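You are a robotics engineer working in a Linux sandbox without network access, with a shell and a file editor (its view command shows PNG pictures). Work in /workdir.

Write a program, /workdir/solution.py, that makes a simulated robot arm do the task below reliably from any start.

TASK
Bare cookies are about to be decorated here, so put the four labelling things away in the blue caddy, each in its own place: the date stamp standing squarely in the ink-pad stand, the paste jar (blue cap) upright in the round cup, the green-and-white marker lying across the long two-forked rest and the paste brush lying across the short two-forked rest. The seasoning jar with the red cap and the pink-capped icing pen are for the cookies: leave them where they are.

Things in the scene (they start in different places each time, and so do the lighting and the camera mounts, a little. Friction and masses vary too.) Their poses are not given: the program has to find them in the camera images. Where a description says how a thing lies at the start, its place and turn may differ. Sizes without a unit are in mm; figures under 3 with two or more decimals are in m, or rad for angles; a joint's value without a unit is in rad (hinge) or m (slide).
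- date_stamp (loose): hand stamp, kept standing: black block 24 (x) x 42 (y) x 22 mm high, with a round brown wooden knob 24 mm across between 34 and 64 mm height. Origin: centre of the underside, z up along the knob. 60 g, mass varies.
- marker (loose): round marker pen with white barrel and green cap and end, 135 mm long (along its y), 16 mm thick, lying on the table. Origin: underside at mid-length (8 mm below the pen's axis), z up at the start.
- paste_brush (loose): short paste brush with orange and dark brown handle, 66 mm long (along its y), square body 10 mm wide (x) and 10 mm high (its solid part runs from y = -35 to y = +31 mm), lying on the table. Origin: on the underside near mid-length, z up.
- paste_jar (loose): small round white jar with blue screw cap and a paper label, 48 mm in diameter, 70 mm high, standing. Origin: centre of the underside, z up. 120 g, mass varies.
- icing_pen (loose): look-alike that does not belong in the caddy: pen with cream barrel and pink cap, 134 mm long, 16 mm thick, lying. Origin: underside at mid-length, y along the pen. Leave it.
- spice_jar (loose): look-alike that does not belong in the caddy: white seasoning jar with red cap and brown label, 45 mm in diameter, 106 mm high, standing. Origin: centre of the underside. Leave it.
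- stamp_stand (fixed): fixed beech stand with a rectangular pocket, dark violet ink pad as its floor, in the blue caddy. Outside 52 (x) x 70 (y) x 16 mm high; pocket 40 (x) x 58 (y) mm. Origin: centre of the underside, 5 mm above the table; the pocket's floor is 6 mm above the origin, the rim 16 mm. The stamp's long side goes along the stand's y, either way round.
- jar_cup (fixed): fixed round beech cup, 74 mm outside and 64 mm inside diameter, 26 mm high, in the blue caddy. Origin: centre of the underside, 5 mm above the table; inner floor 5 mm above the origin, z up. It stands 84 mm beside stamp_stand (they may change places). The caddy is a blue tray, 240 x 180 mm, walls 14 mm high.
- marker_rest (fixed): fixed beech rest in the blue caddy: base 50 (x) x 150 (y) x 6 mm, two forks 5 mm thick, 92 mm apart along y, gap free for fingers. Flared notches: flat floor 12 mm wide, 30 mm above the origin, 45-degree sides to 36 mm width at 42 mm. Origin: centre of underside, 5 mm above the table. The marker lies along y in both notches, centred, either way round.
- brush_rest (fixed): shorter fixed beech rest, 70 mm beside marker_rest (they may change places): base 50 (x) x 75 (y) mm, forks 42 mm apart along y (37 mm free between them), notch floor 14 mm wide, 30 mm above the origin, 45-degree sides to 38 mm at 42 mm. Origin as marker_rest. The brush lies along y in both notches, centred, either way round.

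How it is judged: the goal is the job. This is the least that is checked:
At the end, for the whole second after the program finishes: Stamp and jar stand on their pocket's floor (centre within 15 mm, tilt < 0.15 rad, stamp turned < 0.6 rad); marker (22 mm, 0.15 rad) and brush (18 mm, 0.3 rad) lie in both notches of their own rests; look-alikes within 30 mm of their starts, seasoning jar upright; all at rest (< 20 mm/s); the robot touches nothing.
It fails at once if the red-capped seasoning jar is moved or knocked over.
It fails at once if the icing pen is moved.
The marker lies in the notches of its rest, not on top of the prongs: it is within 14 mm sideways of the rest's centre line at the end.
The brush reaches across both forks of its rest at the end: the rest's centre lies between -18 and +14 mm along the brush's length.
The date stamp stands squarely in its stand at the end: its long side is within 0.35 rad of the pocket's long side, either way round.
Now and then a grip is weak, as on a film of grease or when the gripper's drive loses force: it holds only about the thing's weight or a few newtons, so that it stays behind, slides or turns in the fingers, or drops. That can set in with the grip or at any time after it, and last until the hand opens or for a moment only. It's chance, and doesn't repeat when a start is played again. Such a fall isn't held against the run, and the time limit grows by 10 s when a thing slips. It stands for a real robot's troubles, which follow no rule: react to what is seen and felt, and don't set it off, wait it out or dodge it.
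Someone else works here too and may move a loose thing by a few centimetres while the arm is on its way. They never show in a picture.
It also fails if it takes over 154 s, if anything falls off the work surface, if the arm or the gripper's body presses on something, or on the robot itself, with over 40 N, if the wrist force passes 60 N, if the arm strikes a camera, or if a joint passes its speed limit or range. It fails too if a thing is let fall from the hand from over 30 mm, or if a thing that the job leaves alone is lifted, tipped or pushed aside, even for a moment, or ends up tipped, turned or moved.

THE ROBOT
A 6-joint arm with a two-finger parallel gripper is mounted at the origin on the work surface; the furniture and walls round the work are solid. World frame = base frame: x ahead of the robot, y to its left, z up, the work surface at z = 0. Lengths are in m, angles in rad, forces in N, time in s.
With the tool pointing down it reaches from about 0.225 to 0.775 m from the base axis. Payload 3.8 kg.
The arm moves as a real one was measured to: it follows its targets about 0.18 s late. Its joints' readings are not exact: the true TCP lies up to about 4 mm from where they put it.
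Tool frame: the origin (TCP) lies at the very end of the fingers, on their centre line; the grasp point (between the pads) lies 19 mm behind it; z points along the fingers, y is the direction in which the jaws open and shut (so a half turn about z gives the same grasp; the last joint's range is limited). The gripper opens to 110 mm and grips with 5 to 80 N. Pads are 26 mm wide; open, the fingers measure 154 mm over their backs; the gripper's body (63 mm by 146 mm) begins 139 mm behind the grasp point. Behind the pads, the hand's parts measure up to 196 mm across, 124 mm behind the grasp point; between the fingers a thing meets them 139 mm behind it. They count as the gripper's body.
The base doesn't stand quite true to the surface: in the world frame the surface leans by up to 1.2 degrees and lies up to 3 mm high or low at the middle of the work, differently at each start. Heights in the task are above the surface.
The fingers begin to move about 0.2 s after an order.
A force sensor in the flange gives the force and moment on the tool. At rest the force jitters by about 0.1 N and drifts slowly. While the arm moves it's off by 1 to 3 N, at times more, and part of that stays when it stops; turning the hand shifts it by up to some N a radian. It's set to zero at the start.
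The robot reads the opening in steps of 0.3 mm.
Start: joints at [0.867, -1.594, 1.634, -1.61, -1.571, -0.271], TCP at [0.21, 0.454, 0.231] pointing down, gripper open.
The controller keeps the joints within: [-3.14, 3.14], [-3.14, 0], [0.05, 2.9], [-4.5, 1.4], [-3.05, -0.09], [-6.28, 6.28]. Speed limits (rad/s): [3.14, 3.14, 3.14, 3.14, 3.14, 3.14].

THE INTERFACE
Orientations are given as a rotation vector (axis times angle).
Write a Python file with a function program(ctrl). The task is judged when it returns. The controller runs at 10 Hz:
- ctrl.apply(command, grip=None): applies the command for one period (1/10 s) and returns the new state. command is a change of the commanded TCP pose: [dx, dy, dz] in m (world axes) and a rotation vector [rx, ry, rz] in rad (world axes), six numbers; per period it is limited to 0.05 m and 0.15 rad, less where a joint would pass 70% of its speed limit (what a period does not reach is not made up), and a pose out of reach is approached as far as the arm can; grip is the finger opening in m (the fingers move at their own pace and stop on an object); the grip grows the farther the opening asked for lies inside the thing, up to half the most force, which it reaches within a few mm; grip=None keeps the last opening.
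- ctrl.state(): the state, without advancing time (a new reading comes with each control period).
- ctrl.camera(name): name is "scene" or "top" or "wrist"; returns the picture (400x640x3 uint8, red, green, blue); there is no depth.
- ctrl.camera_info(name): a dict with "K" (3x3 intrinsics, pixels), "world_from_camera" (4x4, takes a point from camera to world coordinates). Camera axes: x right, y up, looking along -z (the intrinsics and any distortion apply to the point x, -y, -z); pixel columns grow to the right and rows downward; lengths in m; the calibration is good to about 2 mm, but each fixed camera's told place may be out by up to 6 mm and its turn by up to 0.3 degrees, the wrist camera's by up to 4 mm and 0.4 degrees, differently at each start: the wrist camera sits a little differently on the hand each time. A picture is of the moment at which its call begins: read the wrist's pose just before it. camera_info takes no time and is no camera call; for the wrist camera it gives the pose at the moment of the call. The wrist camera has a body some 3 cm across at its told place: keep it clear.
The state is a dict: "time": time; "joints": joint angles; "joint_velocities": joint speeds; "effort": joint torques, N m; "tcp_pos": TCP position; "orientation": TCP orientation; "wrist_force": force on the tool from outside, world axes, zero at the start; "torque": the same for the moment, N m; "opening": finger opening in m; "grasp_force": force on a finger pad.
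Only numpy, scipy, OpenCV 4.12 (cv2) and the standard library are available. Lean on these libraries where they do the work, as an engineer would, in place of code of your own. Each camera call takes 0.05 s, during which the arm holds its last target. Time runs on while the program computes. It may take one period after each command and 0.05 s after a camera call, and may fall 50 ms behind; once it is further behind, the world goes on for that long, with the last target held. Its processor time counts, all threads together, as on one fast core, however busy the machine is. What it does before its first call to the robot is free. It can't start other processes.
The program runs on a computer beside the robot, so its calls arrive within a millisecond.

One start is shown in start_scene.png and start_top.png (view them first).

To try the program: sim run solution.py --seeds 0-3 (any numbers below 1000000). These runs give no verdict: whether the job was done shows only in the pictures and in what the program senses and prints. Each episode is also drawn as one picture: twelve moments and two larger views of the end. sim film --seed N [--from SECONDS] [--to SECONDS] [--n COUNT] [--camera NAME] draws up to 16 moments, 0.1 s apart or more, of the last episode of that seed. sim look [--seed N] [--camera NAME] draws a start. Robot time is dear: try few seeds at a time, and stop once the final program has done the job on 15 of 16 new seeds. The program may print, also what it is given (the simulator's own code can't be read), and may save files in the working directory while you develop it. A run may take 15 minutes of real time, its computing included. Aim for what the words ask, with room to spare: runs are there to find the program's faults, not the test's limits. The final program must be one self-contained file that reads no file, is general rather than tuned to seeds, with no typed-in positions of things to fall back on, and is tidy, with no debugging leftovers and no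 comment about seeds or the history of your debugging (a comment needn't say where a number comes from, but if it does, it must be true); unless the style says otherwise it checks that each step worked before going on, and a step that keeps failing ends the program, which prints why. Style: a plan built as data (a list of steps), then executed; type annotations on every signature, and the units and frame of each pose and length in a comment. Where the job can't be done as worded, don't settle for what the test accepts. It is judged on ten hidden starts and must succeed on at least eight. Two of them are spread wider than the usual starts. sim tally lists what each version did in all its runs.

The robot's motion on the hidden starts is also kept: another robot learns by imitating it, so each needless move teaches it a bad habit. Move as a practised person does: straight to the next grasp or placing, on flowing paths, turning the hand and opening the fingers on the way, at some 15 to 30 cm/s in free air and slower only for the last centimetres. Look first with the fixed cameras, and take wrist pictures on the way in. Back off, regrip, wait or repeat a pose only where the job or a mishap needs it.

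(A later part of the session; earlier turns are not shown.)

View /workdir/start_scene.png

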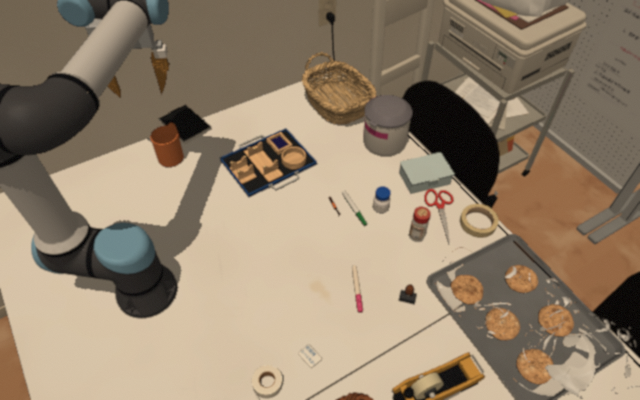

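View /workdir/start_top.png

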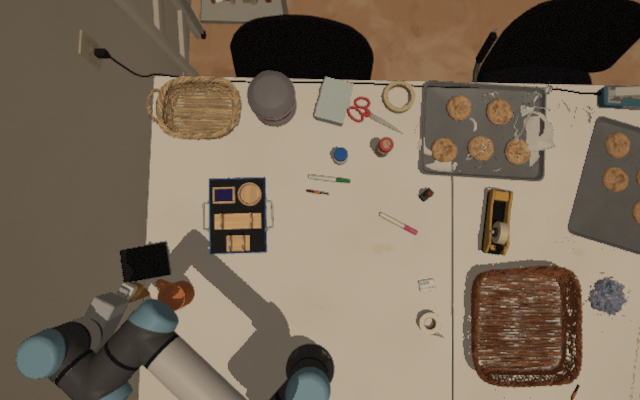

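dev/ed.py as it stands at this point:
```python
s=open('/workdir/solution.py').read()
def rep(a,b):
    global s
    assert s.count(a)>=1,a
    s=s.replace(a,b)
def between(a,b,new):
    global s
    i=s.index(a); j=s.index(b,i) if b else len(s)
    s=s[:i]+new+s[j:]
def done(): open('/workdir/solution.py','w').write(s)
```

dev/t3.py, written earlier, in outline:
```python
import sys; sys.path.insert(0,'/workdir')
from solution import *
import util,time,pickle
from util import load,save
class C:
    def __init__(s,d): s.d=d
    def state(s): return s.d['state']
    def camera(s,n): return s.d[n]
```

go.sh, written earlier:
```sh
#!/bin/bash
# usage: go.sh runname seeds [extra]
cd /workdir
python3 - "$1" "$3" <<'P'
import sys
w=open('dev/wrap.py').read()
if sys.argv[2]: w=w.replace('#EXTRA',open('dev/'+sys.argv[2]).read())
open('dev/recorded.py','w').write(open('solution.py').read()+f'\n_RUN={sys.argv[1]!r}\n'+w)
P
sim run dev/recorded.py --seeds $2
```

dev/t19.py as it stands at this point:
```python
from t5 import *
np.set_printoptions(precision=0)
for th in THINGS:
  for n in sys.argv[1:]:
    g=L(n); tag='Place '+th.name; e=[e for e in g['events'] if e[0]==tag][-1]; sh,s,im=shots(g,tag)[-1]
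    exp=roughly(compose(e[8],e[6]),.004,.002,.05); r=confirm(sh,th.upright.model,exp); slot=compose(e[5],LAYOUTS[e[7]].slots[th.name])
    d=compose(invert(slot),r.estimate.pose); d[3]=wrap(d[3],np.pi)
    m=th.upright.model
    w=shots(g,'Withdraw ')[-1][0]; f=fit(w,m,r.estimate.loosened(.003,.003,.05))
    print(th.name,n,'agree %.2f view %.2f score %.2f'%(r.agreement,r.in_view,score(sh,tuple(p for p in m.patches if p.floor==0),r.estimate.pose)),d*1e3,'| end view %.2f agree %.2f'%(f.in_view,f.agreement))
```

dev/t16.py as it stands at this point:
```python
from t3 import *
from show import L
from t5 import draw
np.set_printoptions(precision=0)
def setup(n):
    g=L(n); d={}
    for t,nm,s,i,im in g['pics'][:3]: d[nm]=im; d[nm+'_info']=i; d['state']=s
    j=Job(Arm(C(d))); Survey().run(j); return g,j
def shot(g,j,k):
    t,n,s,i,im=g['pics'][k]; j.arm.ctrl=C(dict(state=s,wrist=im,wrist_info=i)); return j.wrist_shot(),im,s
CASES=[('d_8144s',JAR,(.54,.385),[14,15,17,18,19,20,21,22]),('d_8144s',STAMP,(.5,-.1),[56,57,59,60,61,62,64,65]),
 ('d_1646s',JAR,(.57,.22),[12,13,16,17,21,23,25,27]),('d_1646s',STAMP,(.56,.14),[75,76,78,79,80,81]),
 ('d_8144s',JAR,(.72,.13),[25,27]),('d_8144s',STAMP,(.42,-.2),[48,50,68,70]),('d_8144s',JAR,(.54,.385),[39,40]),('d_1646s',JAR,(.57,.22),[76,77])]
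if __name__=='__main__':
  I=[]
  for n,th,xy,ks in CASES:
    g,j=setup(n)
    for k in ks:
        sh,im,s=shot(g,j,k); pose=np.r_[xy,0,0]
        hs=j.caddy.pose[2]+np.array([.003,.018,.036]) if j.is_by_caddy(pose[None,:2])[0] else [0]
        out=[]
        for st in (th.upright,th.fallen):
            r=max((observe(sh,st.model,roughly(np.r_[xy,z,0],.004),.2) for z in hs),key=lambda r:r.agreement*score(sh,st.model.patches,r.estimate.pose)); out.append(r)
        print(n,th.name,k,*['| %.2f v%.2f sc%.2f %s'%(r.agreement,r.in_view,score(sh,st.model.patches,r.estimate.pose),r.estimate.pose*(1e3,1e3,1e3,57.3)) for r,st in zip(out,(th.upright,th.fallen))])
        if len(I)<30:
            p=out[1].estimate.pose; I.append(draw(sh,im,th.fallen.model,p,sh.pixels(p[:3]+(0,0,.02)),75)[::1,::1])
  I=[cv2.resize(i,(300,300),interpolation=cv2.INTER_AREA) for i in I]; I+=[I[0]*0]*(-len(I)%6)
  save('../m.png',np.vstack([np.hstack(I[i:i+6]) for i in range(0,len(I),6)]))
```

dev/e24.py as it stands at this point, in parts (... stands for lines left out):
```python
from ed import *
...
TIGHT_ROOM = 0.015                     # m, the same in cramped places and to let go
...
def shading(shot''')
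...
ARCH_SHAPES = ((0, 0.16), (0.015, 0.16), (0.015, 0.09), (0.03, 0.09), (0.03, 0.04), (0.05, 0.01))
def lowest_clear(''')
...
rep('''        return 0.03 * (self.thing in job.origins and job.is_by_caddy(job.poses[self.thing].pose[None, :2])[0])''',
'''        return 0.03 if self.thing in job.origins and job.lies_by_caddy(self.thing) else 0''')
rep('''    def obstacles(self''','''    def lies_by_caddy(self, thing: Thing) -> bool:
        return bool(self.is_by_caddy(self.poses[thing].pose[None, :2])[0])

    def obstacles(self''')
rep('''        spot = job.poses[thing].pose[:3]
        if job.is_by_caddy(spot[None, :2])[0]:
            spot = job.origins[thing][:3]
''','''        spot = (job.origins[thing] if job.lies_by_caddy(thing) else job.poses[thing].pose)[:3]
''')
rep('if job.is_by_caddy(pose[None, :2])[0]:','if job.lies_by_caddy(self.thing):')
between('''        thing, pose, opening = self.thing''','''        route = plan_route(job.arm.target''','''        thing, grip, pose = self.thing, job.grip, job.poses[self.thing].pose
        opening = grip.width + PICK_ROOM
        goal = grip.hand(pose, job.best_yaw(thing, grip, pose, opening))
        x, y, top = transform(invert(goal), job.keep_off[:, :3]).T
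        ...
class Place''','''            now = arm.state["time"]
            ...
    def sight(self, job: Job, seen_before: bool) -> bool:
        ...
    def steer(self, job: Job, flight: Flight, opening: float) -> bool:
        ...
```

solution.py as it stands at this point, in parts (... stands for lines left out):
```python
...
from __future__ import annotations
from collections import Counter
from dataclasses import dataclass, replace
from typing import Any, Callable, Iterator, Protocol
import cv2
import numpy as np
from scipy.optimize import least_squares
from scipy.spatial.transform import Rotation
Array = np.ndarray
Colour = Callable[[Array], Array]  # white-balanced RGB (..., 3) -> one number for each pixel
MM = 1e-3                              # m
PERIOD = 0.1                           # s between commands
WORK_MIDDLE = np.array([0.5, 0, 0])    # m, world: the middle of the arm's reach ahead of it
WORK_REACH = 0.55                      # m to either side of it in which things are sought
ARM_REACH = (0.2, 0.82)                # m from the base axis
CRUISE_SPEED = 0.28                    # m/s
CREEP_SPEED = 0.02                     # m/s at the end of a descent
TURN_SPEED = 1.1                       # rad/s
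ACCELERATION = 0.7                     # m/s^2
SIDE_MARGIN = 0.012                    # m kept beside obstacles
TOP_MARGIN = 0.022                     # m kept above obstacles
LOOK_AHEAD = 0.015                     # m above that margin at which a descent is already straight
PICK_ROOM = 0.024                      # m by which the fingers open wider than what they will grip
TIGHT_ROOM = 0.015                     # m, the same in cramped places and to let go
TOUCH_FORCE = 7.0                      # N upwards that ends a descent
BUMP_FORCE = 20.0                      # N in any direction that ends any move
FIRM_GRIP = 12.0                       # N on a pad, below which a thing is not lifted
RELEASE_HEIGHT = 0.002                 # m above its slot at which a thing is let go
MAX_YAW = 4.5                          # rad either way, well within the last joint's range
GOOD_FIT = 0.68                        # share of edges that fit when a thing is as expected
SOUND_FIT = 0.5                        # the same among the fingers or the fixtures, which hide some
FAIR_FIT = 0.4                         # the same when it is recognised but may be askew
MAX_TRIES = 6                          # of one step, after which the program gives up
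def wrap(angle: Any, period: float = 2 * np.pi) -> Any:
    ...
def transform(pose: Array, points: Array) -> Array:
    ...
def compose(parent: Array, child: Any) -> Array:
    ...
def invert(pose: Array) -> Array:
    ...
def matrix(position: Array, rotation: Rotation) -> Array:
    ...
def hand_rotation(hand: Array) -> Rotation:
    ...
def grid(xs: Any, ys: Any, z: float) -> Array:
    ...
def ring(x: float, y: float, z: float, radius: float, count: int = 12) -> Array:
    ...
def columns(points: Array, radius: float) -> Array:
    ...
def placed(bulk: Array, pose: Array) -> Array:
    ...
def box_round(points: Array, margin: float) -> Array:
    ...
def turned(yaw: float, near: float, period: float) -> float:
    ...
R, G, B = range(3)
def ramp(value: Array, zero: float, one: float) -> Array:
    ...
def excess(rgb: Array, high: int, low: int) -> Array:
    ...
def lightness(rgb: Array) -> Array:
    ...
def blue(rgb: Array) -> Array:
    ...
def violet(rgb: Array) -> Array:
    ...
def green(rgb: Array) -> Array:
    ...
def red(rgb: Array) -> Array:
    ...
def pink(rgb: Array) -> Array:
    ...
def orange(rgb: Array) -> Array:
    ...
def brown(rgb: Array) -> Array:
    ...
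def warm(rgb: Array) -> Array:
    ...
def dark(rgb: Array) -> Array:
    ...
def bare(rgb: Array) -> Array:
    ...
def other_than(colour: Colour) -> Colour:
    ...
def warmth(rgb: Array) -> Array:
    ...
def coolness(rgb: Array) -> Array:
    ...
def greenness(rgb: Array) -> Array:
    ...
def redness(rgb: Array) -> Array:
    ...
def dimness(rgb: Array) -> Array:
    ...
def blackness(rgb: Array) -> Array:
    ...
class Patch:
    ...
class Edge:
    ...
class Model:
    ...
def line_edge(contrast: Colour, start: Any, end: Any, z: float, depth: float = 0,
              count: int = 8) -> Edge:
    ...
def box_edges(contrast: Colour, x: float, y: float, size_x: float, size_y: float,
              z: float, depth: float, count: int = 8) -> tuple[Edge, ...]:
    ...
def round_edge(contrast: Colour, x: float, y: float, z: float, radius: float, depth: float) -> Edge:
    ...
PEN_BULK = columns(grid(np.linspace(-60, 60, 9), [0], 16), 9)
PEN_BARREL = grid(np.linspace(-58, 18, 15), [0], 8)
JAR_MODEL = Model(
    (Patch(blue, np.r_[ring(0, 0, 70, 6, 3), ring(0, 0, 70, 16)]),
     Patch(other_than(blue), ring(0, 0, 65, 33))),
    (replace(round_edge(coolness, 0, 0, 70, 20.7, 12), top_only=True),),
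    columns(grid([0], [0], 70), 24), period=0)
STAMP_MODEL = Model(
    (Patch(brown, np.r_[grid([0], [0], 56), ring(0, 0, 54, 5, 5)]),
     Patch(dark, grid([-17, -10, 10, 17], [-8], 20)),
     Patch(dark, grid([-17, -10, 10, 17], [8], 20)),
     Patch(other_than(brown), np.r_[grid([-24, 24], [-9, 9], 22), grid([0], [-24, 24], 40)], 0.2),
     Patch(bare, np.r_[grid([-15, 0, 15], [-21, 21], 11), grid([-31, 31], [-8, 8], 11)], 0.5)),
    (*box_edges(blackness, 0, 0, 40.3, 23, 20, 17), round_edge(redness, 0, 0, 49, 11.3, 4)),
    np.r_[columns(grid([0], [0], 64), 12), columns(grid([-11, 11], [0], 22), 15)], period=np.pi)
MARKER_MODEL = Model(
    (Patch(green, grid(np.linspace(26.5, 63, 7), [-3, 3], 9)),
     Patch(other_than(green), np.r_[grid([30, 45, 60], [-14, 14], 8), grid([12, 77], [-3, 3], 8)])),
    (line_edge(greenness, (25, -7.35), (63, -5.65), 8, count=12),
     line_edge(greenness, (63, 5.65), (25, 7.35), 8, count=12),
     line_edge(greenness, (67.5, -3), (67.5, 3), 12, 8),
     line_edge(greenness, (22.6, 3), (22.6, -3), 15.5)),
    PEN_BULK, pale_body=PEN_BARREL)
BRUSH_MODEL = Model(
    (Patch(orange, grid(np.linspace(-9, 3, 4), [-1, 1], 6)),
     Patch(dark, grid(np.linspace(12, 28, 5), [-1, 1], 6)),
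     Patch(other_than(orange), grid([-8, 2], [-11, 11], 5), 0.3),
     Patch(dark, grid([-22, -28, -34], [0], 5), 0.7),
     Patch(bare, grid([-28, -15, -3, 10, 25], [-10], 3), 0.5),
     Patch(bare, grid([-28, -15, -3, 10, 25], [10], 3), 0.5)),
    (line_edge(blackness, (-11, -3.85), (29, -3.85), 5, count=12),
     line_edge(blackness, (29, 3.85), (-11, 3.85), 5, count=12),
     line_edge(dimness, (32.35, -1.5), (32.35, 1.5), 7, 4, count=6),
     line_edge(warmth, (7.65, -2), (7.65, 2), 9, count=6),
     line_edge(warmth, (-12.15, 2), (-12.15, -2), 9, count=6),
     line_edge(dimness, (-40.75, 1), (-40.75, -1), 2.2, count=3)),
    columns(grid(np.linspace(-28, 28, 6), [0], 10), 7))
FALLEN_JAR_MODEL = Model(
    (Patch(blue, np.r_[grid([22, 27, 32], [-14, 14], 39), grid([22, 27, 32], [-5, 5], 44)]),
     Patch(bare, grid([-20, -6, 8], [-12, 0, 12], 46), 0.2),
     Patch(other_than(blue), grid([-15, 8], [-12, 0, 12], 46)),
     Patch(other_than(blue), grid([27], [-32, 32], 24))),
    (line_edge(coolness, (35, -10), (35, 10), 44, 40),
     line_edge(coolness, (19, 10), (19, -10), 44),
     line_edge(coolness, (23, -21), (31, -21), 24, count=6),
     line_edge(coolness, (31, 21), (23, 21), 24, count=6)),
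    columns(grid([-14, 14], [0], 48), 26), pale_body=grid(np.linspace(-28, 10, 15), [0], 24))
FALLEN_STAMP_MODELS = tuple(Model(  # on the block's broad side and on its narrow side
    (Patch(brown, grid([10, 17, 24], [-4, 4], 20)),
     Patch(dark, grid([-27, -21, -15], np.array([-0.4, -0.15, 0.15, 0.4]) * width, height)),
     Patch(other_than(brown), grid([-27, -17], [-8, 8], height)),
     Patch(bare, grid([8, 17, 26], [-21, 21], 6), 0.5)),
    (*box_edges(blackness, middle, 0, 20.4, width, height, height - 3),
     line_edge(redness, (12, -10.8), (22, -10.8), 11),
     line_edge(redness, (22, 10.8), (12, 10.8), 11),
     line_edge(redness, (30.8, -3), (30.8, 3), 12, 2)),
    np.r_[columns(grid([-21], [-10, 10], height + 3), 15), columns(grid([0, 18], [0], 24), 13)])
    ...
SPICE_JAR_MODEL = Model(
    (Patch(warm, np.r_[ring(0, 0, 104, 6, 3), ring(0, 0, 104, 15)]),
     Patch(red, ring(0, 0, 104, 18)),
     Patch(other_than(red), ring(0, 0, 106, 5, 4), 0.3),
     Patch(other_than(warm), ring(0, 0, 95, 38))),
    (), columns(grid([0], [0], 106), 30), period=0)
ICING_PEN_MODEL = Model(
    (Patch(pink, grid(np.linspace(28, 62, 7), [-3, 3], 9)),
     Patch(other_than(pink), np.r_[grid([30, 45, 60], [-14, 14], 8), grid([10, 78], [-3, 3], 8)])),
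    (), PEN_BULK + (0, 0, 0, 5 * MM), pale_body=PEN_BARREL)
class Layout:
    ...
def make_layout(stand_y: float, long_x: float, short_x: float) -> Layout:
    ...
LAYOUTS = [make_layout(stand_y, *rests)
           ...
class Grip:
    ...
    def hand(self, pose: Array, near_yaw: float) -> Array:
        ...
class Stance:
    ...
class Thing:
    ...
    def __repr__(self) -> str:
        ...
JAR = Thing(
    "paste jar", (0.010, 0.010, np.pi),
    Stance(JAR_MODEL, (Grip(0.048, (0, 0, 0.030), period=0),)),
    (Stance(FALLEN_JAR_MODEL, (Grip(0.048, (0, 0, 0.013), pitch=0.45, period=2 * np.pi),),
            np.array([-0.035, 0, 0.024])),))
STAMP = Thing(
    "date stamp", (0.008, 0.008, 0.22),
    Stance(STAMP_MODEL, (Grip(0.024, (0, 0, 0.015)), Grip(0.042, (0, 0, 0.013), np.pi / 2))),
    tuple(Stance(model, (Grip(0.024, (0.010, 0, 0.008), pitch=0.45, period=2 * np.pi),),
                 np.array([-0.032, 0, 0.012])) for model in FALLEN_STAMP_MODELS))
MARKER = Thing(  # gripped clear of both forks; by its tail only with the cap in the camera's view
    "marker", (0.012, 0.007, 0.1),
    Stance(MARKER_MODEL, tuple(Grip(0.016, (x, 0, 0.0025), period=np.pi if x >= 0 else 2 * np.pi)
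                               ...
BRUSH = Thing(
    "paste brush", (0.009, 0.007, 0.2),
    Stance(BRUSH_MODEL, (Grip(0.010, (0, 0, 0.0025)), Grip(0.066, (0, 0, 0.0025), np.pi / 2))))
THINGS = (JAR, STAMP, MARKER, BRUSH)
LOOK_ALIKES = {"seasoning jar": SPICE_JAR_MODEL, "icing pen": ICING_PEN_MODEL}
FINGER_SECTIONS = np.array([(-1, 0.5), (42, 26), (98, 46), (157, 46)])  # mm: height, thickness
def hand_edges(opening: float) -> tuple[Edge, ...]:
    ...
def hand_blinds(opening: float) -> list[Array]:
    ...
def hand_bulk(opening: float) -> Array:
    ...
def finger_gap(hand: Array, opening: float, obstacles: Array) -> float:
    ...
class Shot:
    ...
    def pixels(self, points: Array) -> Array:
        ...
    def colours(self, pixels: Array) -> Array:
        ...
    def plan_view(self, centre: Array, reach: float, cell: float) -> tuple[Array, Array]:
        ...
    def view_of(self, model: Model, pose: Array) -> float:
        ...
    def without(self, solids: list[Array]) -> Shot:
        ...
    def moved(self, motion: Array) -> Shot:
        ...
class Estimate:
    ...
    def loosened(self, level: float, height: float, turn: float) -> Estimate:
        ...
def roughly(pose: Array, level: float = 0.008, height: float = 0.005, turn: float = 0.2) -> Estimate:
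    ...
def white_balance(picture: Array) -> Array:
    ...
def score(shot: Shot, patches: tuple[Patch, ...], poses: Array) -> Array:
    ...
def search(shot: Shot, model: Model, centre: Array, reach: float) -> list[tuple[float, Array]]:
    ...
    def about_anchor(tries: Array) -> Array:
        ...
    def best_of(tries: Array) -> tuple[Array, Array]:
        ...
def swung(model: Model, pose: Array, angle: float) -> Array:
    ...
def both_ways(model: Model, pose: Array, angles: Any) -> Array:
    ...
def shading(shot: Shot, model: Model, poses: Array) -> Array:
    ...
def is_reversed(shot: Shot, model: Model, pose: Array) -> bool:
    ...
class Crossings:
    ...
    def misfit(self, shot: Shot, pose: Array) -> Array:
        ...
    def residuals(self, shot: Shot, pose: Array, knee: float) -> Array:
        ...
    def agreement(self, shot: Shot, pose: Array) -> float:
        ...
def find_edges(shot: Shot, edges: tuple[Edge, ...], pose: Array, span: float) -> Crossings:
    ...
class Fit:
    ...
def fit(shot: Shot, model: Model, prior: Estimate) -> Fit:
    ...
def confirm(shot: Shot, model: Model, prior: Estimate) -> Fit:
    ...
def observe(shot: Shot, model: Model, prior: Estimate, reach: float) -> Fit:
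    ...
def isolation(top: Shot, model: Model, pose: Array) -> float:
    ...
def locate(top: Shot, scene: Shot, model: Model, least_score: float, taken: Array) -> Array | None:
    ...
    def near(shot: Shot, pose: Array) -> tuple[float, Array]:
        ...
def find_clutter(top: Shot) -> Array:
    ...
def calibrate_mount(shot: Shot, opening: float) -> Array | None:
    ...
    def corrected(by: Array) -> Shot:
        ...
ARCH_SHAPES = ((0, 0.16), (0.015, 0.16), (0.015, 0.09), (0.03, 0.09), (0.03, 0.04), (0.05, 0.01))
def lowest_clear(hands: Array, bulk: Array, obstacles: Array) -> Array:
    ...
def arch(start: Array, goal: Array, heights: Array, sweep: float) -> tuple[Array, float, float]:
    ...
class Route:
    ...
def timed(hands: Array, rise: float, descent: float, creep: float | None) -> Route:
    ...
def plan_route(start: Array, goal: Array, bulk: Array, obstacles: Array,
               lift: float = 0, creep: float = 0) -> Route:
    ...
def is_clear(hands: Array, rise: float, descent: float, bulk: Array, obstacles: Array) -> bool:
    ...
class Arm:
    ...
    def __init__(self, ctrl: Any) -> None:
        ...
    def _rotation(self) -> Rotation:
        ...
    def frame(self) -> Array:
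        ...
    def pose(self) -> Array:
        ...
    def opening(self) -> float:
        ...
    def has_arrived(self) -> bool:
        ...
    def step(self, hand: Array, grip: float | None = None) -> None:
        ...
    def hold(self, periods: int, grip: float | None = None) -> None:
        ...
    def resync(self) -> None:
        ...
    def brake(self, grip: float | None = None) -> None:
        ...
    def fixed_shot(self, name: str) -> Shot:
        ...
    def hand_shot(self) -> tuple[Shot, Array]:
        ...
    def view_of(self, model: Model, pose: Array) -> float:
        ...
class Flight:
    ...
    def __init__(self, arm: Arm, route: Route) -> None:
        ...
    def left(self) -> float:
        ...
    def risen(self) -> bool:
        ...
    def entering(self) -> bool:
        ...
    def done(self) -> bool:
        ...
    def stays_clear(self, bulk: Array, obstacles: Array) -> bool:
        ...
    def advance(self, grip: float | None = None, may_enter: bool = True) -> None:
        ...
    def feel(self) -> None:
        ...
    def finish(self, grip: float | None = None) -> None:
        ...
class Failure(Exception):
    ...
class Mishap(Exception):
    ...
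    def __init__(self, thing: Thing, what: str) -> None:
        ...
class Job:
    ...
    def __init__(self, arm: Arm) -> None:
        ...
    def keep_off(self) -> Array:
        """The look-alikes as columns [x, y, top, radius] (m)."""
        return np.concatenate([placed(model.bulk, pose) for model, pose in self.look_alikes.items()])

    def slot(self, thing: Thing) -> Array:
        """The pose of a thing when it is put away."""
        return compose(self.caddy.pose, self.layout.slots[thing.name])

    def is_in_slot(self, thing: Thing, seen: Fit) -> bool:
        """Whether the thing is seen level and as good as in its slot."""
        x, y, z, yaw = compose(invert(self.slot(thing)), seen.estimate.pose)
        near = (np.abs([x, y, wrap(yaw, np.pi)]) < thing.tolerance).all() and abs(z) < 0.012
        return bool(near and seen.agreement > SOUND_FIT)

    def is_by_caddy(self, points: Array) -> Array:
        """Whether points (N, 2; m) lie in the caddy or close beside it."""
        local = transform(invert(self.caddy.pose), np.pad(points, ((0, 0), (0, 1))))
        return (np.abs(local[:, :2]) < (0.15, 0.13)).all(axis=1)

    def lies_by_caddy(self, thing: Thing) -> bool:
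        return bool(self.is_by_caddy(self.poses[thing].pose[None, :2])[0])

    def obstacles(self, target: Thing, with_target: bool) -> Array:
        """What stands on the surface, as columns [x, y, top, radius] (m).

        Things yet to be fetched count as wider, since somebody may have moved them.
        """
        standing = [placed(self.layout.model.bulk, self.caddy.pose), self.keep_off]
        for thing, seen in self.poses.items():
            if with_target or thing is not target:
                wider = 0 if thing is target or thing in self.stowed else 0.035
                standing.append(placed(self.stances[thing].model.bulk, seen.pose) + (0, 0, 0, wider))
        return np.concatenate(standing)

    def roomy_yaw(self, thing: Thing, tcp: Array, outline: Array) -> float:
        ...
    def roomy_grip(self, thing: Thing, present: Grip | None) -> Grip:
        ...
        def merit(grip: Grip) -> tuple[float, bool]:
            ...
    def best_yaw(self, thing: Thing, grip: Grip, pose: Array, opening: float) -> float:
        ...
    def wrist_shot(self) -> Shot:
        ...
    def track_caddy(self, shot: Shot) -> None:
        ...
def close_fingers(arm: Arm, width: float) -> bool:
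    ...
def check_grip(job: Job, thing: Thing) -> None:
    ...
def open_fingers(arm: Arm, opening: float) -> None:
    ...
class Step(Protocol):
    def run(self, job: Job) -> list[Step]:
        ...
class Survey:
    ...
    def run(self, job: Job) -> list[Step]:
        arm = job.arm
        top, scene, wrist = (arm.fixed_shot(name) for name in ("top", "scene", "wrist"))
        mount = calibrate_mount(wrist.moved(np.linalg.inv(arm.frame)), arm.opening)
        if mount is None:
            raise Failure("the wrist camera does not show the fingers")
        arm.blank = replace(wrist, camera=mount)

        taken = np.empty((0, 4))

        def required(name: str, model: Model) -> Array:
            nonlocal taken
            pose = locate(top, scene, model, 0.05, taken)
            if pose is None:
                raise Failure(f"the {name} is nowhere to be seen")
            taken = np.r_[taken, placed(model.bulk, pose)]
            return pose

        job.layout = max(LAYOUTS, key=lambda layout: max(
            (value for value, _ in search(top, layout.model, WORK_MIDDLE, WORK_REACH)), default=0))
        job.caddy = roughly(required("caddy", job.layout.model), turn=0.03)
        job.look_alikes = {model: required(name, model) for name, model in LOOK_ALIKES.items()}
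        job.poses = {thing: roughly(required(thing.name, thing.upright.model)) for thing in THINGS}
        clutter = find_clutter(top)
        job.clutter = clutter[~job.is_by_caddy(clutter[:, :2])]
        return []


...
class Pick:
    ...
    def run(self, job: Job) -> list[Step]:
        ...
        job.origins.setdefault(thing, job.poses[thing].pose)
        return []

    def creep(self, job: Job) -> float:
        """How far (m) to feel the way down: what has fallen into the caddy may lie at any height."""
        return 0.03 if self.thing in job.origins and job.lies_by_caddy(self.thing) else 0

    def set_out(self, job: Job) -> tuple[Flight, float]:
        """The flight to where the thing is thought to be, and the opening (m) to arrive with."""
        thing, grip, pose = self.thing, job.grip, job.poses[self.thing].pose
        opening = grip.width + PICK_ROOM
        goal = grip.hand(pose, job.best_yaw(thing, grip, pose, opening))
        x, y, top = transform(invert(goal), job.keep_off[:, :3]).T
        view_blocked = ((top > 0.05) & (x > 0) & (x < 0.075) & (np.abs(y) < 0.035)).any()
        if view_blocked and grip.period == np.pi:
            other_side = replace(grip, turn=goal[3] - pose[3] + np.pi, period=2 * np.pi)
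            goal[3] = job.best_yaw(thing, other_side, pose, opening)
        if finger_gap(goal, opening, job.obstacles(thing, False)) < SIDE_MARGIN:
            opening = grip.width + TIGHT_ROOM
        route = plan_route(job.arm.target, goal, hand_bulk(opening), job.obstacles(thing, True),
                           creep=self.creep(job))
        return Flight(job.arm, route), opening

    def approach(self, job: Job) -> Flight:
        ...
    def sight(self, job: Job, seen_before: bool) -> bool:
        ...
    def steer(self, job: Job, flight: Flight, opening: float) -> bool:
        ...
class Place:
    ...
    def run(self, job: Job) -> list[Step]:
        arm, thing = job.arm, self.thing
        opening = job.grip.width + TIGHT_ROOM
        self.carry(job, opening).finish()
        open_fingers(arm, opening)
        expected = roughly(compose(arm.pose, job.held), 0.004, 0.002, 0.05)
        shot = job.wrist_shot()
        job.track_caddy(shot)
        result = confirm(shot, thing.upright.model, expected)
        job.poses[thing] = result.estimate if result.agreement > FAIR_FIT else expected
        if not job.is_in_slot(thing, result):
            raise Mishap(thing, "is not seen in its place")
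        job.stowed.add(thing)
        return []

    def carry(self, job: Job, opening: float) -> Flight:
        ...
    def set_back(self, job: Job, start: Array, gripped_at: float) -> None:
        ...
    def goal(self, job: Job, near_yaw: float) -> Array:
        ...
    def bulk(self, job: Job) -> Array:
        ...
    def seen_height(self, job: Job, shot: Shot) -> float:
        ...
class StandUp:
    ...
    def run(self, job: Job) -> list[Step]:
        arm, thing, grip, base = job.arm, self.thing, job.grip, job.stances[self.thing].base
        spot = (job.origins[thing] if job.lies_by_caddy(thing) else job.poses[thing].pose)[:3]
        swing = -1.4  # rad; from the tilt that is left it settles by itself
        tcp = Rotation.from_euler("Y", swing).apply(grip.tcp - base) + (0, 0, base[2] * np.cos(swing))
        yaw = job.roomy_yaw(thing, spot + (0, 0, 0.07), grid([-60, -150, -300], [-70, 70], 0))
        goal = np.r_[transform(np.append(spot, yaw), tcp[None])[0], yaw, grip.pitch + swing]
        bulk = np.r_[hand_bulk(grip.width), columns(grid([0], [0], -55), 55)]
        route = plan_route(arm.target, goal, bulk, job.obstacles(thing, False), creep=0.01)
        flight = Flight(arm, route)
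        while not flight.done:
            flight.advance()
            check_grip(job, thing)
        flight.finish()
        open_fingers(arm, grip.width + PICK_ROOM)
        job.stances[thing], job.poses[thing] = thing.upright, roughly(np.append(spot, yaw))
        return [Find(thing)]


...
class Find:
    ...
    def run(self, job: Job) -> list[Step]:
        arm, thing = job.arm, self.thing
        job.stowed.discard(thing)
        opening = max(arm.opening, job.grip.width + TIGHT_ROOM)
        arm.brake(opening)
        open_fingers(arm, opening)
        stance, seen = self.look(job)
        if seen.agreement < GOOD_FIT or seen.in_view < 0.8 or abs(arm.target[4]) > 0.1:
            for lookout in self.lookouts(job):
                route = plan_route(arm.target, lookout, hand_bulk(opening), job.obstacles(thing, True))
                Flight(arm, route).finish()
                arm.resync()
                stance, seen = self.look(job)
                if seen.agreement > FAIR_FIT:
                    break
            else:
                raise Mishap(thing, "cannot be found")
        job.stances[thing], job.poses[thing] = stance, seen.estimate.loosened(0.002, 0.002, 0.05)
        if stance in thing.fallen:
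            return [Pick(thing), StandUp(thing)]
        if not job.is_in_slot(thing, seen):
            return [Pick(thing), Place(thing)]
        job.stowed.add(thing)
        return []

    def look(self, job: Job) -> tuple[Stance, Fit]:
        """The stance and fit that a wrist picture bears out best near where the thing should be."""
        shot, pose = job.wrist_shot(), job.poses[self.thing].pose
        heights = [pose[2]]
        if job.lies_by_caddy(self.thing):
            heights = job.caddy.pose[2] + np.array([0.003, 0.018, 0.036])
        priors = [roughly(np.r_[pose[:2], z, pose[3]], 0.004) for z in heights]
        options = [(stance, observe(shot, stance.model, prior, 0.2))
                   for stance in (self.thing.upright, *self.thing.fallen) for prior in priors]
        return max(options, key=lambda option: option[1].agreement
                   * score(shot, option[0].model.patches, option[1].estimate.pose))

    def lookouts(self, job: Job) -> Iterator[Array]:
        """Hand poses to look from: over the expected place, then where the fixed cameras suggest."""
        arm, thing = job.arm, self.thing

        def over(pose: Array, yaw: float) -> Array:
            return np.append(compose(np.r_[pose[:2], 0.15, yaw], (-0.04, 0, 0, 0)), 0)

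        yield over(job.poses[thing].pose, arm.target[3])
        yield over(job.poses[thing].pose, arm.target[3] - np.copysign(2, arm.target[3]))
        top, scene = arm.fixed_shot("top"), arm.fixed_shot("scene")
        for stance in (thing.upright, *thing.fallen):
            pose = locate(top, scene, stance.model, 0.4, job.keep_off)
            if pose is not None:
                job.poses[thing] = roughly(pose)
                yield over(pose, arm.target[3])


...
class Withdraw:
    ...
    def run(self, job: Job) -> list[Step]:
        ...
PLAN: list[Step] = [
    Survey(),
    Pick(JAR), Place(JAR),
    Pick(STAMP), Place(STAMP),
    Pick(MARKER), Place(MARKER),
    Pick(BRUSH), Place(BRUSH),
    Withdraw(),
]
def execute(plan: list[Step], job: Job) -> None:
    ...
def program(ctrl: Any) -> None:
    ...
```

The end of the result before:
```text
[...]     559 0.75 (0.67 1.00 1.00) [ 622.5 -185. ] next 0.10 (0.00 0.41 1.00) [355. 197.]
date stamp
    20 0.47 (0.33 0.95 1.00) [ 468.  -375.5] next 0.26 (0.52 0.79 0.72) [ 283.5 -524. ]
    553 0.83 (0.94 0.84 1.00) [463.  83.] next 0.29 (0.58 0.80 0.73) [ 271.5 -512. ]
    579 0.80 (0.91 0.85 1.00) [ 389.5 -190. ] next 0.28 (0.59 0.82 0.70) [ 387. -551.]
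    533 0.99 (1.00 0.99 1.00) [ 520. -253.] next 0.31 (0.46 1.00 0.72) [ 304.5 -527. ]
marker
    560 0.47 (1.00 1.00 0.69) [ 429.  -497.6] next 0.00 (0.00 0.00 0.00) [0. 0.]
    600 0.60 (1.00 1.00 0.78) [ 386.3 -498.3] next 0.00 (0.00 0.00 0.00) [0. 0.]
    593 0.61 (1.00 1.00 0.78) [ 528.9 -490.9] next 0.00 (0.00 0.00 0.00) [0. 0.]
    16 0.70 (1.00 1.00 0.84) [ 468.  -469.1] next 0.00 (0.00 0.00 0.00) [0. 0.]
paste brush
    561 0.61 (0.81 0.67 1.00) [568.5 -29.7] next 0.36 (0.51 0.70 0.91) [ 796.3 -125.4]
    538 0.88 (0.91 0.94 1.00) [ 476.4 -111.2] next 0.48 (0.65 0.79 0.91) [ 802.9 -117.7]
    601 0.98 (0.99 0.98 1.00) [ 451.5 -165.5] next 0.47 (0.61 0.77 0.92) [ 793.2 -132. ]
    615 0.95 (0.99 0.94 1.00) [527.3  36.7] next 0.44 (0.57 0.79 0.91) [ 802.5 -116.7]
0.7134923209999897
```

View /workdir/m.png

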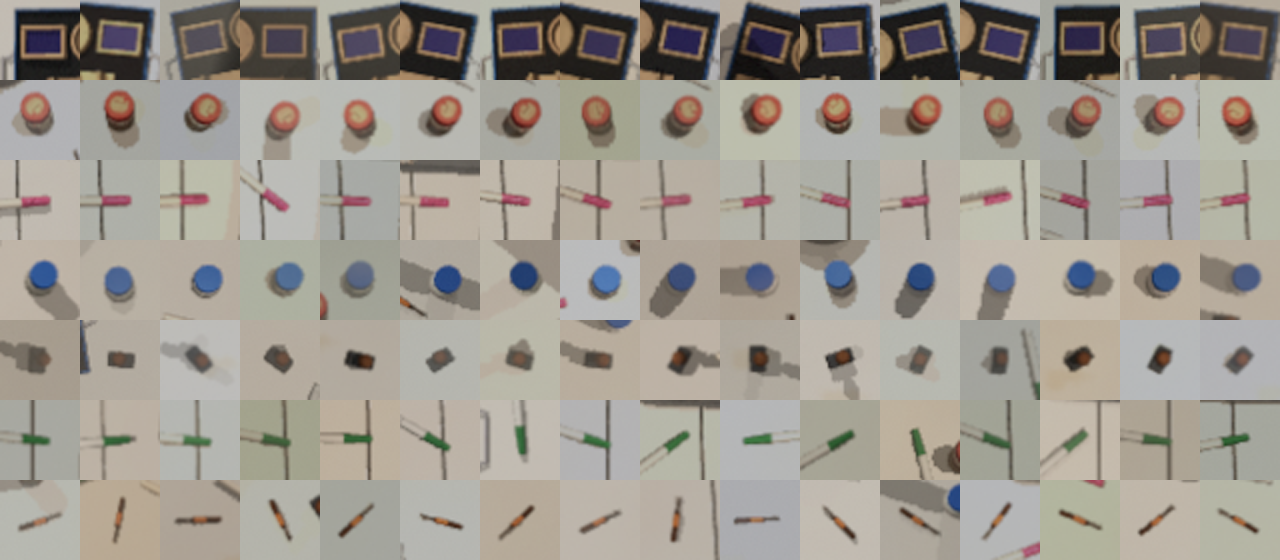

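```bash
cd /workdir/dev && python3 - <<'E'
from ed import *
between('''        job.layout = max(LAYOUTS''','''        job.caddy = roughly(required''','''        def likeness(layout: Layout) -> float:
            found = (search(shot, layout.model, WORK_MIDDLE, WORK_REACH) for shot in (top, scene))
            return sum(ranked[0][0] for ranked in found if ranked)

        job.layout = max(LAYOUTS, key=likeness)
''')
done()
E
cat > t33.py <<'E'
from t16 import *
np.set_printoptions(precision=0)
def rep(n,th,xy,ks):
    g,j=setup(n)
    for k in ks:
        sh,im,s=shot(g,j,k); j.poses[th]=roughly(np.r_[xy,0,0]); st,r=Find(th).look(j)
        print(n,th,k,'%.1f'%s['time'],[th.upright,*th.fallen].index(st),'agree %.2f view %.2f score %.2f'%(r.agreement,r.in_view,score(sh,st.model.patches,r.estimate.pose)),r.estimate.pose*(1e3,1e3,1e3,57.3))
def ks(n,t0,t1): return [k for k,p in enumerate(L(n)['pics']) if p[1]=='wrist' and t0<=p[2]['time']<=t1]
rep('i_2293',STAMP,(.314,-.556),ks('i_2293',21.7,23.5)); rep('i_2293',STAMP,(.657,-.2),ks('i_2293',15,19.2)); rep('i_2293',BRUSH,(.314,-.556),ks('i_2293',21.7,22.5))
rep('f_9391',STAMP,(.57,.06),ks('f_9391',31,35.5)); rep('f_9391',JAR,(.58,.2),ks('f_9391',6,10))
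for n,th,xy,k in CASES[:4]: rep(n,th,xy,k[:4])
E
python3 t33.py
```

```text
i_2293 date stamp 35 21.8 0 agree 0.30 view 1.00 score 0.73 [ 390. -549.    0.   17.]
i_2293 date stamp 36 22.0 2 agree 0.30 view 1.00 score 0.78 [ 499. -564.    0.  143.]
i_2293 date stamp 37 22.4 0 agree 0.28 view 1.00 score 0.67 [ 391. -546.    0.   -0.]
i_2293 date stamp 38 22.7 0 agree 0.25 view 0.89 score 0.72 [ 316. -642.   -0.   83.]
i_2293 date stamp 39 23.1 1 agree 0.39 view 0.75 score 0.66 [ 214. -545.    0.  330.]
i_2293 date stamp 40 23.4 1 agree 0.42 view 0.70 score 0.80 [ 331. -661.   -0.   99.]
i_2293 date stamp 29 15.0 2 agree 0.12 view 1.00 score 0.62 [ 657. -427.    0.   57.]
i_2293 date stamp 30 15.4 1 agree 0.25 view 1.00 score 0.44 [ 691. -377.   -0.  346.]
i_2293 date stamp 31 16.4 0 agree 0.28 view 1.00 score 0.48 [ 671. -395.   -0.   83.]
i_2293 date stamp 32 19.0 0 agree 0.19 view 0.48 score 0.40 [ 779. -127.   -0.  139.]
i_2293 paste brush 35 21.8 0 agree 0.53 view 1.00 score 0.69 [ 261. -640.    0.  266.]
i_2293 paste brush 36 22.0 0 agree 0.49 view 1.00 score 0.67 [ 261. -640.   -0.  266.]
i_2293 paste brush 37 22.4 0 agree 0.36 view 1.00 score 0.10 [ 308. -556.    0.  180.]
f_9391 date stamp 48 31.3 0 agree 0.27 view 1.00 score 0.89 [523. 129.   0. 156.]
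f_9391 date stamp 49 32.3 1 agree 0.51 view 0.82 score 0.98 [532. 127.   0. 157.]
f_9391 date stamp 50 32.4 1 agree 0.49 view 0.82 score 0.98 [532. 127.   0. 157.]
f_9391 date stamp 51 32.8 1 agree 0.43 view 0.86 score 0.95 [528. 132.  -0. 164.]
f_9391 date stamp 52 33.1 1 agree 0.38 view 1.00 score 0.97 [527. 127.   0. 151.]
f_9391 date stamp 53 33.5 2 agree 0.30 view 1.00 score 0.98 [525. 126.  -0. 157.]
f_9391 date stamp 54 33.8 2 agree 0.48 view 1.00 score 0.99 [523. 129.  -0. 153.]
f_9391 date stamp 55 34.2 2 agree 0.34 view 1.00 score 1.00 [526. 130.  -0. 144.]
f_9391 date stamp 56 34.5 2 agree 0.45 view 1.00 score 1.00 [526. 130.  -0. 146.]
f_9391 date stamp 57 35.1 2 agree 0.68 view 1.00 score 1.00 [527. 128.   0. 150.]
f_9391 date stamp 58 35.4 1 agree 0.16 view 1.00 score 0.65 [553. 231.   0.  81.]
f_9391 paste jar 13 6.5 1 agree 0.14 view 1.00 score 0.58 [453. 421.   4. 291.]
f_9391 paste jar 14 7.8 1 agree 0.77 view 0.79 score 0.98 [574. 133.  19. 250.]
f_9391 paste jar 15 8.1 1 agree 0.82 view 0.79 score 0.95 [573. 144.  37. 259.]
f_9391 paste jar 16 8.4 1 agree 1.00 view 0.71 score 0.97 [568. 127.   4. 249.]
f_9391 paste jar 17 9.2 1 agree 0.38 view 0.57 score 0.92 [569. 129.  19. 267.]
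f_9391 paste jar 18 9.5 1 agree 0.54 view 1.00 score 0.91 [567. 126.   4. 259.]
f_9391 paste jar 19 9.9 1 agree 0.79 view 1.00 score 0.93 [571. 124.   4. 250.]
d_8144s paste jar 14 7.4 1 agree 0.32 view 0.68 score 1.00 [502. 433.   3. 300.]
d_8144s paste jar 15 8.4 1 agree 0.25 view 1.00 score 0.91 [540. 389.  36. 490.]
d_8144s paste jar 17 8.9 1 agree 0.39 view 1.00 score 0.70 [534. 385.  36. 476.]
d_8144s paste jar 18 9.3 0 agree 0.30 view 1.00 score 0.73 [523. 421.  18.  -0.]
d_8144s date stamp 56 34.4 0 agree 0.00 view 0.00 score 0.00 [ 500. -100.    0.    0.]
d_8144s date stamp 57 35.5 1 agree 0.21 view 1.00 score 1.00 [ 508. -129.   -0.  307.]
d_8144s date stamp 59 36.0 1 agree 0.73 view 1.00 score 1.00 [ 514. -129.    0.  301.]
d_8144s date stamp 60 36.3 2 agree 0.61 view 1.00 score 1.00 [ 514. -128.    0.  300.]
d_1646s paste jar 12 7.8 0 agree 0.32 view 0.97 score 0.84 [557. 258.   4.   0.]
d_1646s paste jar 13 8.7 1 agree 0.39 view 1.00 score 0.98 [571. 224.  37. 477.]
d_1646s paste jar 16 9.5 1 agree 0.32 view 1.00 score 1.00 [569. 233.  37. 480.]
d_1646s paste jar 17 9.9 1 agree 0.43 view 1.00 score 1.00 [575. 238.  37. 499.]
d_1646s date stamp 75 45.5 1 agree 0.20 view 1.00 score 0.53 [399. 144.   4. 344.]
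d_1646s date stamp 76 46.6 1 agree 0.66 view 1.00 score 0.75 [591. 128.  19.  40.]
d_1646s date stamp 78 47.3 2 agree 0.59 view 1.00 score 0.75 [586. 128.  37.  30.]
d_1646s date stamp 79 47.7 2 agree 0.61 view 1.00 score 0.75 [589. 130.  19.  30.]
```

```bash
cd /workdir/dev && sed -i 's/wrist_info=i)); return j.wrist_shot(),im,s/wrist_info=i)); j.arm.state=s; j.arm.target=j.arm.pose; return j.wrist_shot(),im,s/' t16.py && python3 t33.py
```

```text
i_2293 date stamp 35 21.8 0 agree 0.39 view 1.00 score 0.53 [ 390. -546.    2.   -2.]
i_2293 date stamp 36 22.0 2 agree 0.29 view 1.00 score 0.72 [ 498. -564.    1.  147.]
i_2293 date stamp 37 22.4 0 agree 0.33 view 1.00 score 0.37 [ 309. -552.   -8.   -1.]
i_2293 date stamp 38 22.7 2 agree 0.40 view 0.43 score 0.49 [ 135. -345.    3.  330.]
i_2293 date stamp 39 23.1 2 agree 0.63 view 0.43 score 0.46 [ 427. -534.   -4.  185.]
i_2293 date stamp 40 23.4 1 agree 0.46 view 0.64 score 0.66 [ 330. -661.    2.   99.]
i_2293 date stamp 29 15.0 2 agree 0.20 view 1.00 score 0.61 [ 661. -428.    1.   65.]
i_2293 date stamp 30 15.4 2 agree 0.20 view 1.00 score 0.61 [ 661. -428.    1.   65.]
i_2293 date stamp 31 16.4 0 agree 0.33 view 1.00 score 0.45 [ 671. -396.   -1.   86.]
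i_2293 date stamp 32 19.0 1 agree 0.21 view 0.59 score 0.26 [ 777. -139.   -1.  295.]
i_2293 paste brush 35 21.8 0 agree 0.73 view 1.00 score 0.46 [ 260. -634.   -0.  448.]
i_2293 paste brush 36 22.0 0 agree 0.67 view 1.00 score 0.46 [ 259. -634.  -10.  448.]
i_2293 paste brush 37 22.4 0 agree 0.64 view 1.00 score 0.11 [ 306. -566.   28.  179.]
f_9391 date stamp 48 31.3 2 agree 0.70 view 1.00 score 0.98 [528. 128.  -8. 149.]
f_9391 date stamp 49 32.3 1 agree 0.80 view 0.82 score 0.94 [531. 129.   2. 162.]
f_9391 date stamp 50 32.4 1 agree 0.80 view 0.82 score 0.94 [531. 129.   2. 162.]
f_9391 date stamp 51 32.8 2 agree 0.70 view 1.00 score 0.98 [528. 130.  -9. 149.]
f_9391 date stamp 52 33.1 2 agree 0.71 view 1.00 score 0.95 [529. 128.  -5. 149.]
f_9391 date stamp 53 33.5 2 agree 0.77 view 1.00 score 0.90 [529. 128.  -3. 149.]
f_9391 date stamp 54 33.8 2 agree 0.77 view 1.00 score 0.99 [533. 129. -18. 150.]
f_9391 date stamp 55 34.2 2 agree 0.80 view 1.00 score 0.99 [531. 126. -10. 149.]
f_9391 date stamp 56 34.5 2 agree 0.70 view 1.00 score 1.00 [531. 127.  -6. 142.]
f_9391 date stamp 57 35.1 2 agree 0.80 view 1.00 score 1.00 [526. 128.   1. 148.]
f_9391 date stamp 58 35.4 2 agree 0.70 view 1.00 score 1.00 [527. 127.  -0. 147.]
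f_9391 paste jar 13 6.5 1 agree 0.20 view 1.00 score 0.26 [675. 338.  37. 527.]
f_9391 paste jar 14 7.8 1 agree 1.00 view 0.79 score 0.98 [568. 127.   1. 251.]
f_9391 paste jar 15 8.1 1 agree 1.00 view 0.79 score 0.98 [571. 136.  21. 253.]
f_9391 paste jar 16 8.4 1 agree 1.00 view 0.71 score 0.97 [571. 131.  13. 250.]
f_9391 paste jar 17 9.2 1 agree 1.00 view 0.54 score 0.87 [570. 129.  15. 254.]
f_9391 paste jar 18 9.5 1 agree 1.00 view 1.00 score 0.90 [570. 126.   6. 250.]
f_9391 paste jar 19 9.9 1 agree 0.71 view 1.00 score 0.86 [572. 126.  12. 250.]
d_8144s paste jar 14 7.4 0 agree 0.67 view 0.72 score 0.50 [529. 417.  19.   0.]
d_8144s paste jar 15 8.4 1 agree 0.61 view 1.00 score 0.90 [537. 390.  31. 491.]
d_8144s paste jar 17 8.9 1 agree 0.86 view 1.00 score 0.76 [505. 432.  38. 308.]
d_8144s paste jar 18 9.3 1 agree 0.61 view 1.00 score 0.99 [537. 396.  41. 493.]
d_8144s date stamp 56 34.4 0 agree 0.00 view 0.00 score 0.00 [ 500. -100.    0.    0.]
d_8144s date stamp 57 35.5 1 agree 1.00 view 1.00 score 1.00 [ 512. -131.    2.  309.]
d_8144s date stamp 59 36.0 1 agree 1.00 view 1.00 score 1.00 [ 513. -131.    1.  309.]
d_8144s date stamp 60 36.3 1 agree 1.00 view 1.00 score 1.00 [ 513. -130.    2.  309.]
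d_1646s paste jar 12 7.8 1 agree 0.71 view 1.00 score 1.00 [566. 220.   2. 477.]
d_1646s paste jar 13 8.7 1 agree 0.82 view 1.00 score 0.82 [569. 221.  30. 475.]
d_1646s paste jar 16 9.5 1 agree 0.57 view 1.00 score 0.72 [569. 238.  43. 484.]
d_1646s paste jar 17 9.9 1 agree 0.68 view 1.00 score 0.82 [569. 226.  38. 475.]
d_1646s date stamp 75 45.5 1 agree 0.31 view 0.86 score 0.52 [593. 214.  15. 256.]
d_1646s date stamp 76 46.6 1 agree 0.66 view 1.00 score 0.75 [591. 128.  17.  39.]
d_1646s date stamp 78 47.3 2 agree 0.77 view 1.00 score 0.75 [587. 129.  28.  27.]
d_1646s date stamp 79 47.7 2 agree 0.75 view 1.00 score 0.75 [587. 130.  27.  28.]
```

```bash
cd /workdir/dev && python3 - <<'E'
from ed import *
between('''        options = [(stance, observe(''','''    def lookouts''','''        best, most = (self.thing.upright, Fit(priors[0], 0, 0)), 0.0
        for stance in (self.thing.upright, *self.thing.fallen):
            for prior in priors:
                seen = observe(shot, stance.model, prior, 0.2)
                colour = score(shot, stance.model.patches, seen.estimate.pose)
                # Out on the surface, the colours or the outline must rule out other things.
                sure = colour > 0.7 or seen.agreement > 0.8 or job.is_by_caddy(seen.estimate.pose)
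                if sure and colour * seen.agreement > most:
                    best, most = (stance, seen), colour * seen.agreement
        return best

''')
between('''    def is_by_caddy(self''','''    def obstacles''','''    def is_by_caddy(self, place: Array) -> bool:
        """Whether a place [x, y, ...] (m) is in the caddy or close beside it."""
        x, y, *_ = compose(invert(self.caddy.pose), (*place[:2], 0, 0))
        return bool(abs(x) < 0.15 and abs(y) < 0.13)

''')
rep('''        clutter = find_clutter(top)
        job.clutter = clutter[~job.is_by_caddy(clutter[:, :2])]
''','''        clutter = find_clutter(top)
        job.clutter = clutter[[not job.is_by_caddy(column) for column in clutter]]
''')
between('''        """How far (m) to feel the way down''','''    def set_out''','''        """How far (m) to feel the way down: the height of what has fallen is less well known."""
        thing = self.thing
        in_caddy = thing in job.origins and job.is_by_caddy(job.poses[thing].pose)
        return 0.03 if in_caddy else 0.015 if job.stances[thing] in thing.fallen else 0

''')
rep('''        spot = (job.origins[thing] if job.lies_by_caddy(thing) else job.poses[thing].pose)[:3]
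''','''        spot = job.poses[thing].pose[:3]
        if job.is_by_caddy(spot):
            spot = job.origins[thing][:3]
''')
rep('job.lies_by_caddy(self.thing):','job.is_by_caddy(pose):')
rep('''seen: Fit) -> bool:
        """Whether the thing is seen level and as good as in its slot."""''','''seen: Fit, least_fit: float) -> bool:
        """Whether the thing is seen as good as in its slot, with at least this agreement."""''')
rep('near and seen.agreement > SOUND_FIT','near and seen.agreement > least_fit')
rep('''        self.carry(job, opening).finish()
''','''        flight = self.carry(job, opening)
        flight.finish()
        stopped_short = arm.pose[2] > flight.goal[2] + 0.007
''')
rep('job.is_in_slot(thing, result):','job.is_in_slot(thing, result, GOOD_FIT if stopped_short else FAIR_FIT):')
rep('job.is_in_slot(thing, seen):','job.is_in_slot(thing, seen, SOUND_FIT):')
done()
E
python3 -m pyflakes ../solution.py; python3 t33.py | cut -c1-70 | head -24; python3 - <<'E'
from t3 import *
t=time.process_time(); Survey().run(Job(Arm(C(load(3))))); print(time.process_time()-t)
E
./go.sh j 20,535,554
```

```text
i_2293 date stamp 35 21.8 0 agree 0.00 view 0.00 score 0.21 [ 314. -55
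i_2293 date stamp 36 22.0 2 agree 0.29 view 1.00 score 0.72 [ 498. -56
i_2293 date stamp 37 22.4 0 agree 0.00 view 0.00 score 0.22 [ 314. -55
i_2293 date stamp 38 22.7 0 agree 0.00 view 0.00 score 0.22 [ 314. -55
i_2293 date stamp 39 23.1 0 agree 0.00 view 0.00 score 0.30 [ 314. -55
i_2293 date stamp 40 23.4 0 agree 0.00 view 0.00 score 0.28 [ 314. -55
i_2293 date stamp 29 15.0 0 agree 0.00 view 0.00 score 0.00 [ 657. -20
i_2293 date stamp 30 15.4 0 agree 0.00 view 0.00 score 0.00 [ 657. -20
i_2293 date stamp 31 16.4 0 agree 0.00 view 0.00 score 0.00 [ 657. -20
i_2293 date stamp 32 19.0 0 agree 0.00 view 0.00 score 0.00 [ 657. -20
i_2293 paste brush 35 21.8 0 agree 0.00 view 0.00 score 0.12 [ 314. -5
i_2293 paste brush 36 22.0 0 agree 0.00 view 0.00 score 0.12 [ 314. -5
i_2293 paste brush 37 22.4 0 agree 0.00 view 0.00 score 0.09 [ 314. -5
f_9391 date stamp 48 31.3 2 agree 0.70 view 1.00 score 0.98 [528. 128.
f_9391 date stamp 49 32.3 1 agree 0.80 view 0.82 score 0.94 [531. 129.
f_9391 date stamp 50 32.4 1 agree 0.80 view 0.82 score 0.94 [531. 129.
f_9391 date stamp 51 32.8 2 agree 0.70 view 1.00 score 0.98 [528. 130.
f_9391 date stamp 52 33.1 2 agree 0.71 view 1.00 score 0.95 [529. 128.
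f_9391 date stamp 53 33.5 2 agree 0.77 view 1.00 score 0.90 [529. 128.
f_9391 date stamp 54 33.8 2 agree 0.77 view 1.00 score 0.99 [533. 129.
f_9391 date stamp 55 34.2 2 agree 0.80 view 1.00 score 0.99 [531. 126.
f_9391 date stamp 56 34.5 2 agree 0.70 view 1.00 score 1.00 [531. 127.
f_9391 date stamp 57 35.1 2 agree 0.80 view 1.00 score 1.00 [526. 128.
f_9391 date stamp 58 35.4 2 agree 0.70 view 1.00 score 1.00 [527. 127.
1.0957444570000001
seed 20: ran (35.09 s, 0.94 s of it while the program computed)
  peaks (forces smoothed over 0.04 s; joint_speed as a share of its limit): {'wrist_N': 18.54, 'joint_speed': 0.51}; upsets: ['date_stamp was moved 26 mm at 10.9 s']
  printed:
    All four things are in their places.
    log j_2293
seed 535: ran (36.77 s, 0.97 s of it while the program computed)
  peaks (forces smoothed over 0.04 s; joint_speed as a share of its limit): {'wrist_N': 12.37, 'joint_speed': 0.27}
  printed:
    All four things are in their places.
    log j_8778
seed 554: ran (37.15 s, 1.1 s of it while the program computed)
  peaks (forces smoothed over 0.04 s; joint_speed as a share of its limit): {'wrist_N': 2.51, 'joint_speed': 0.47}
  printed:
    All four things are in their places.
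    log j_7023
seed 20 drawn, picture: /workdir/pics/film_52_20.png
seed 535 drawn, picture: /workdir/pics/film_52_535.png
seed 554 drawn, picture: /workdir/pics/film_52_554.png
3 run
```

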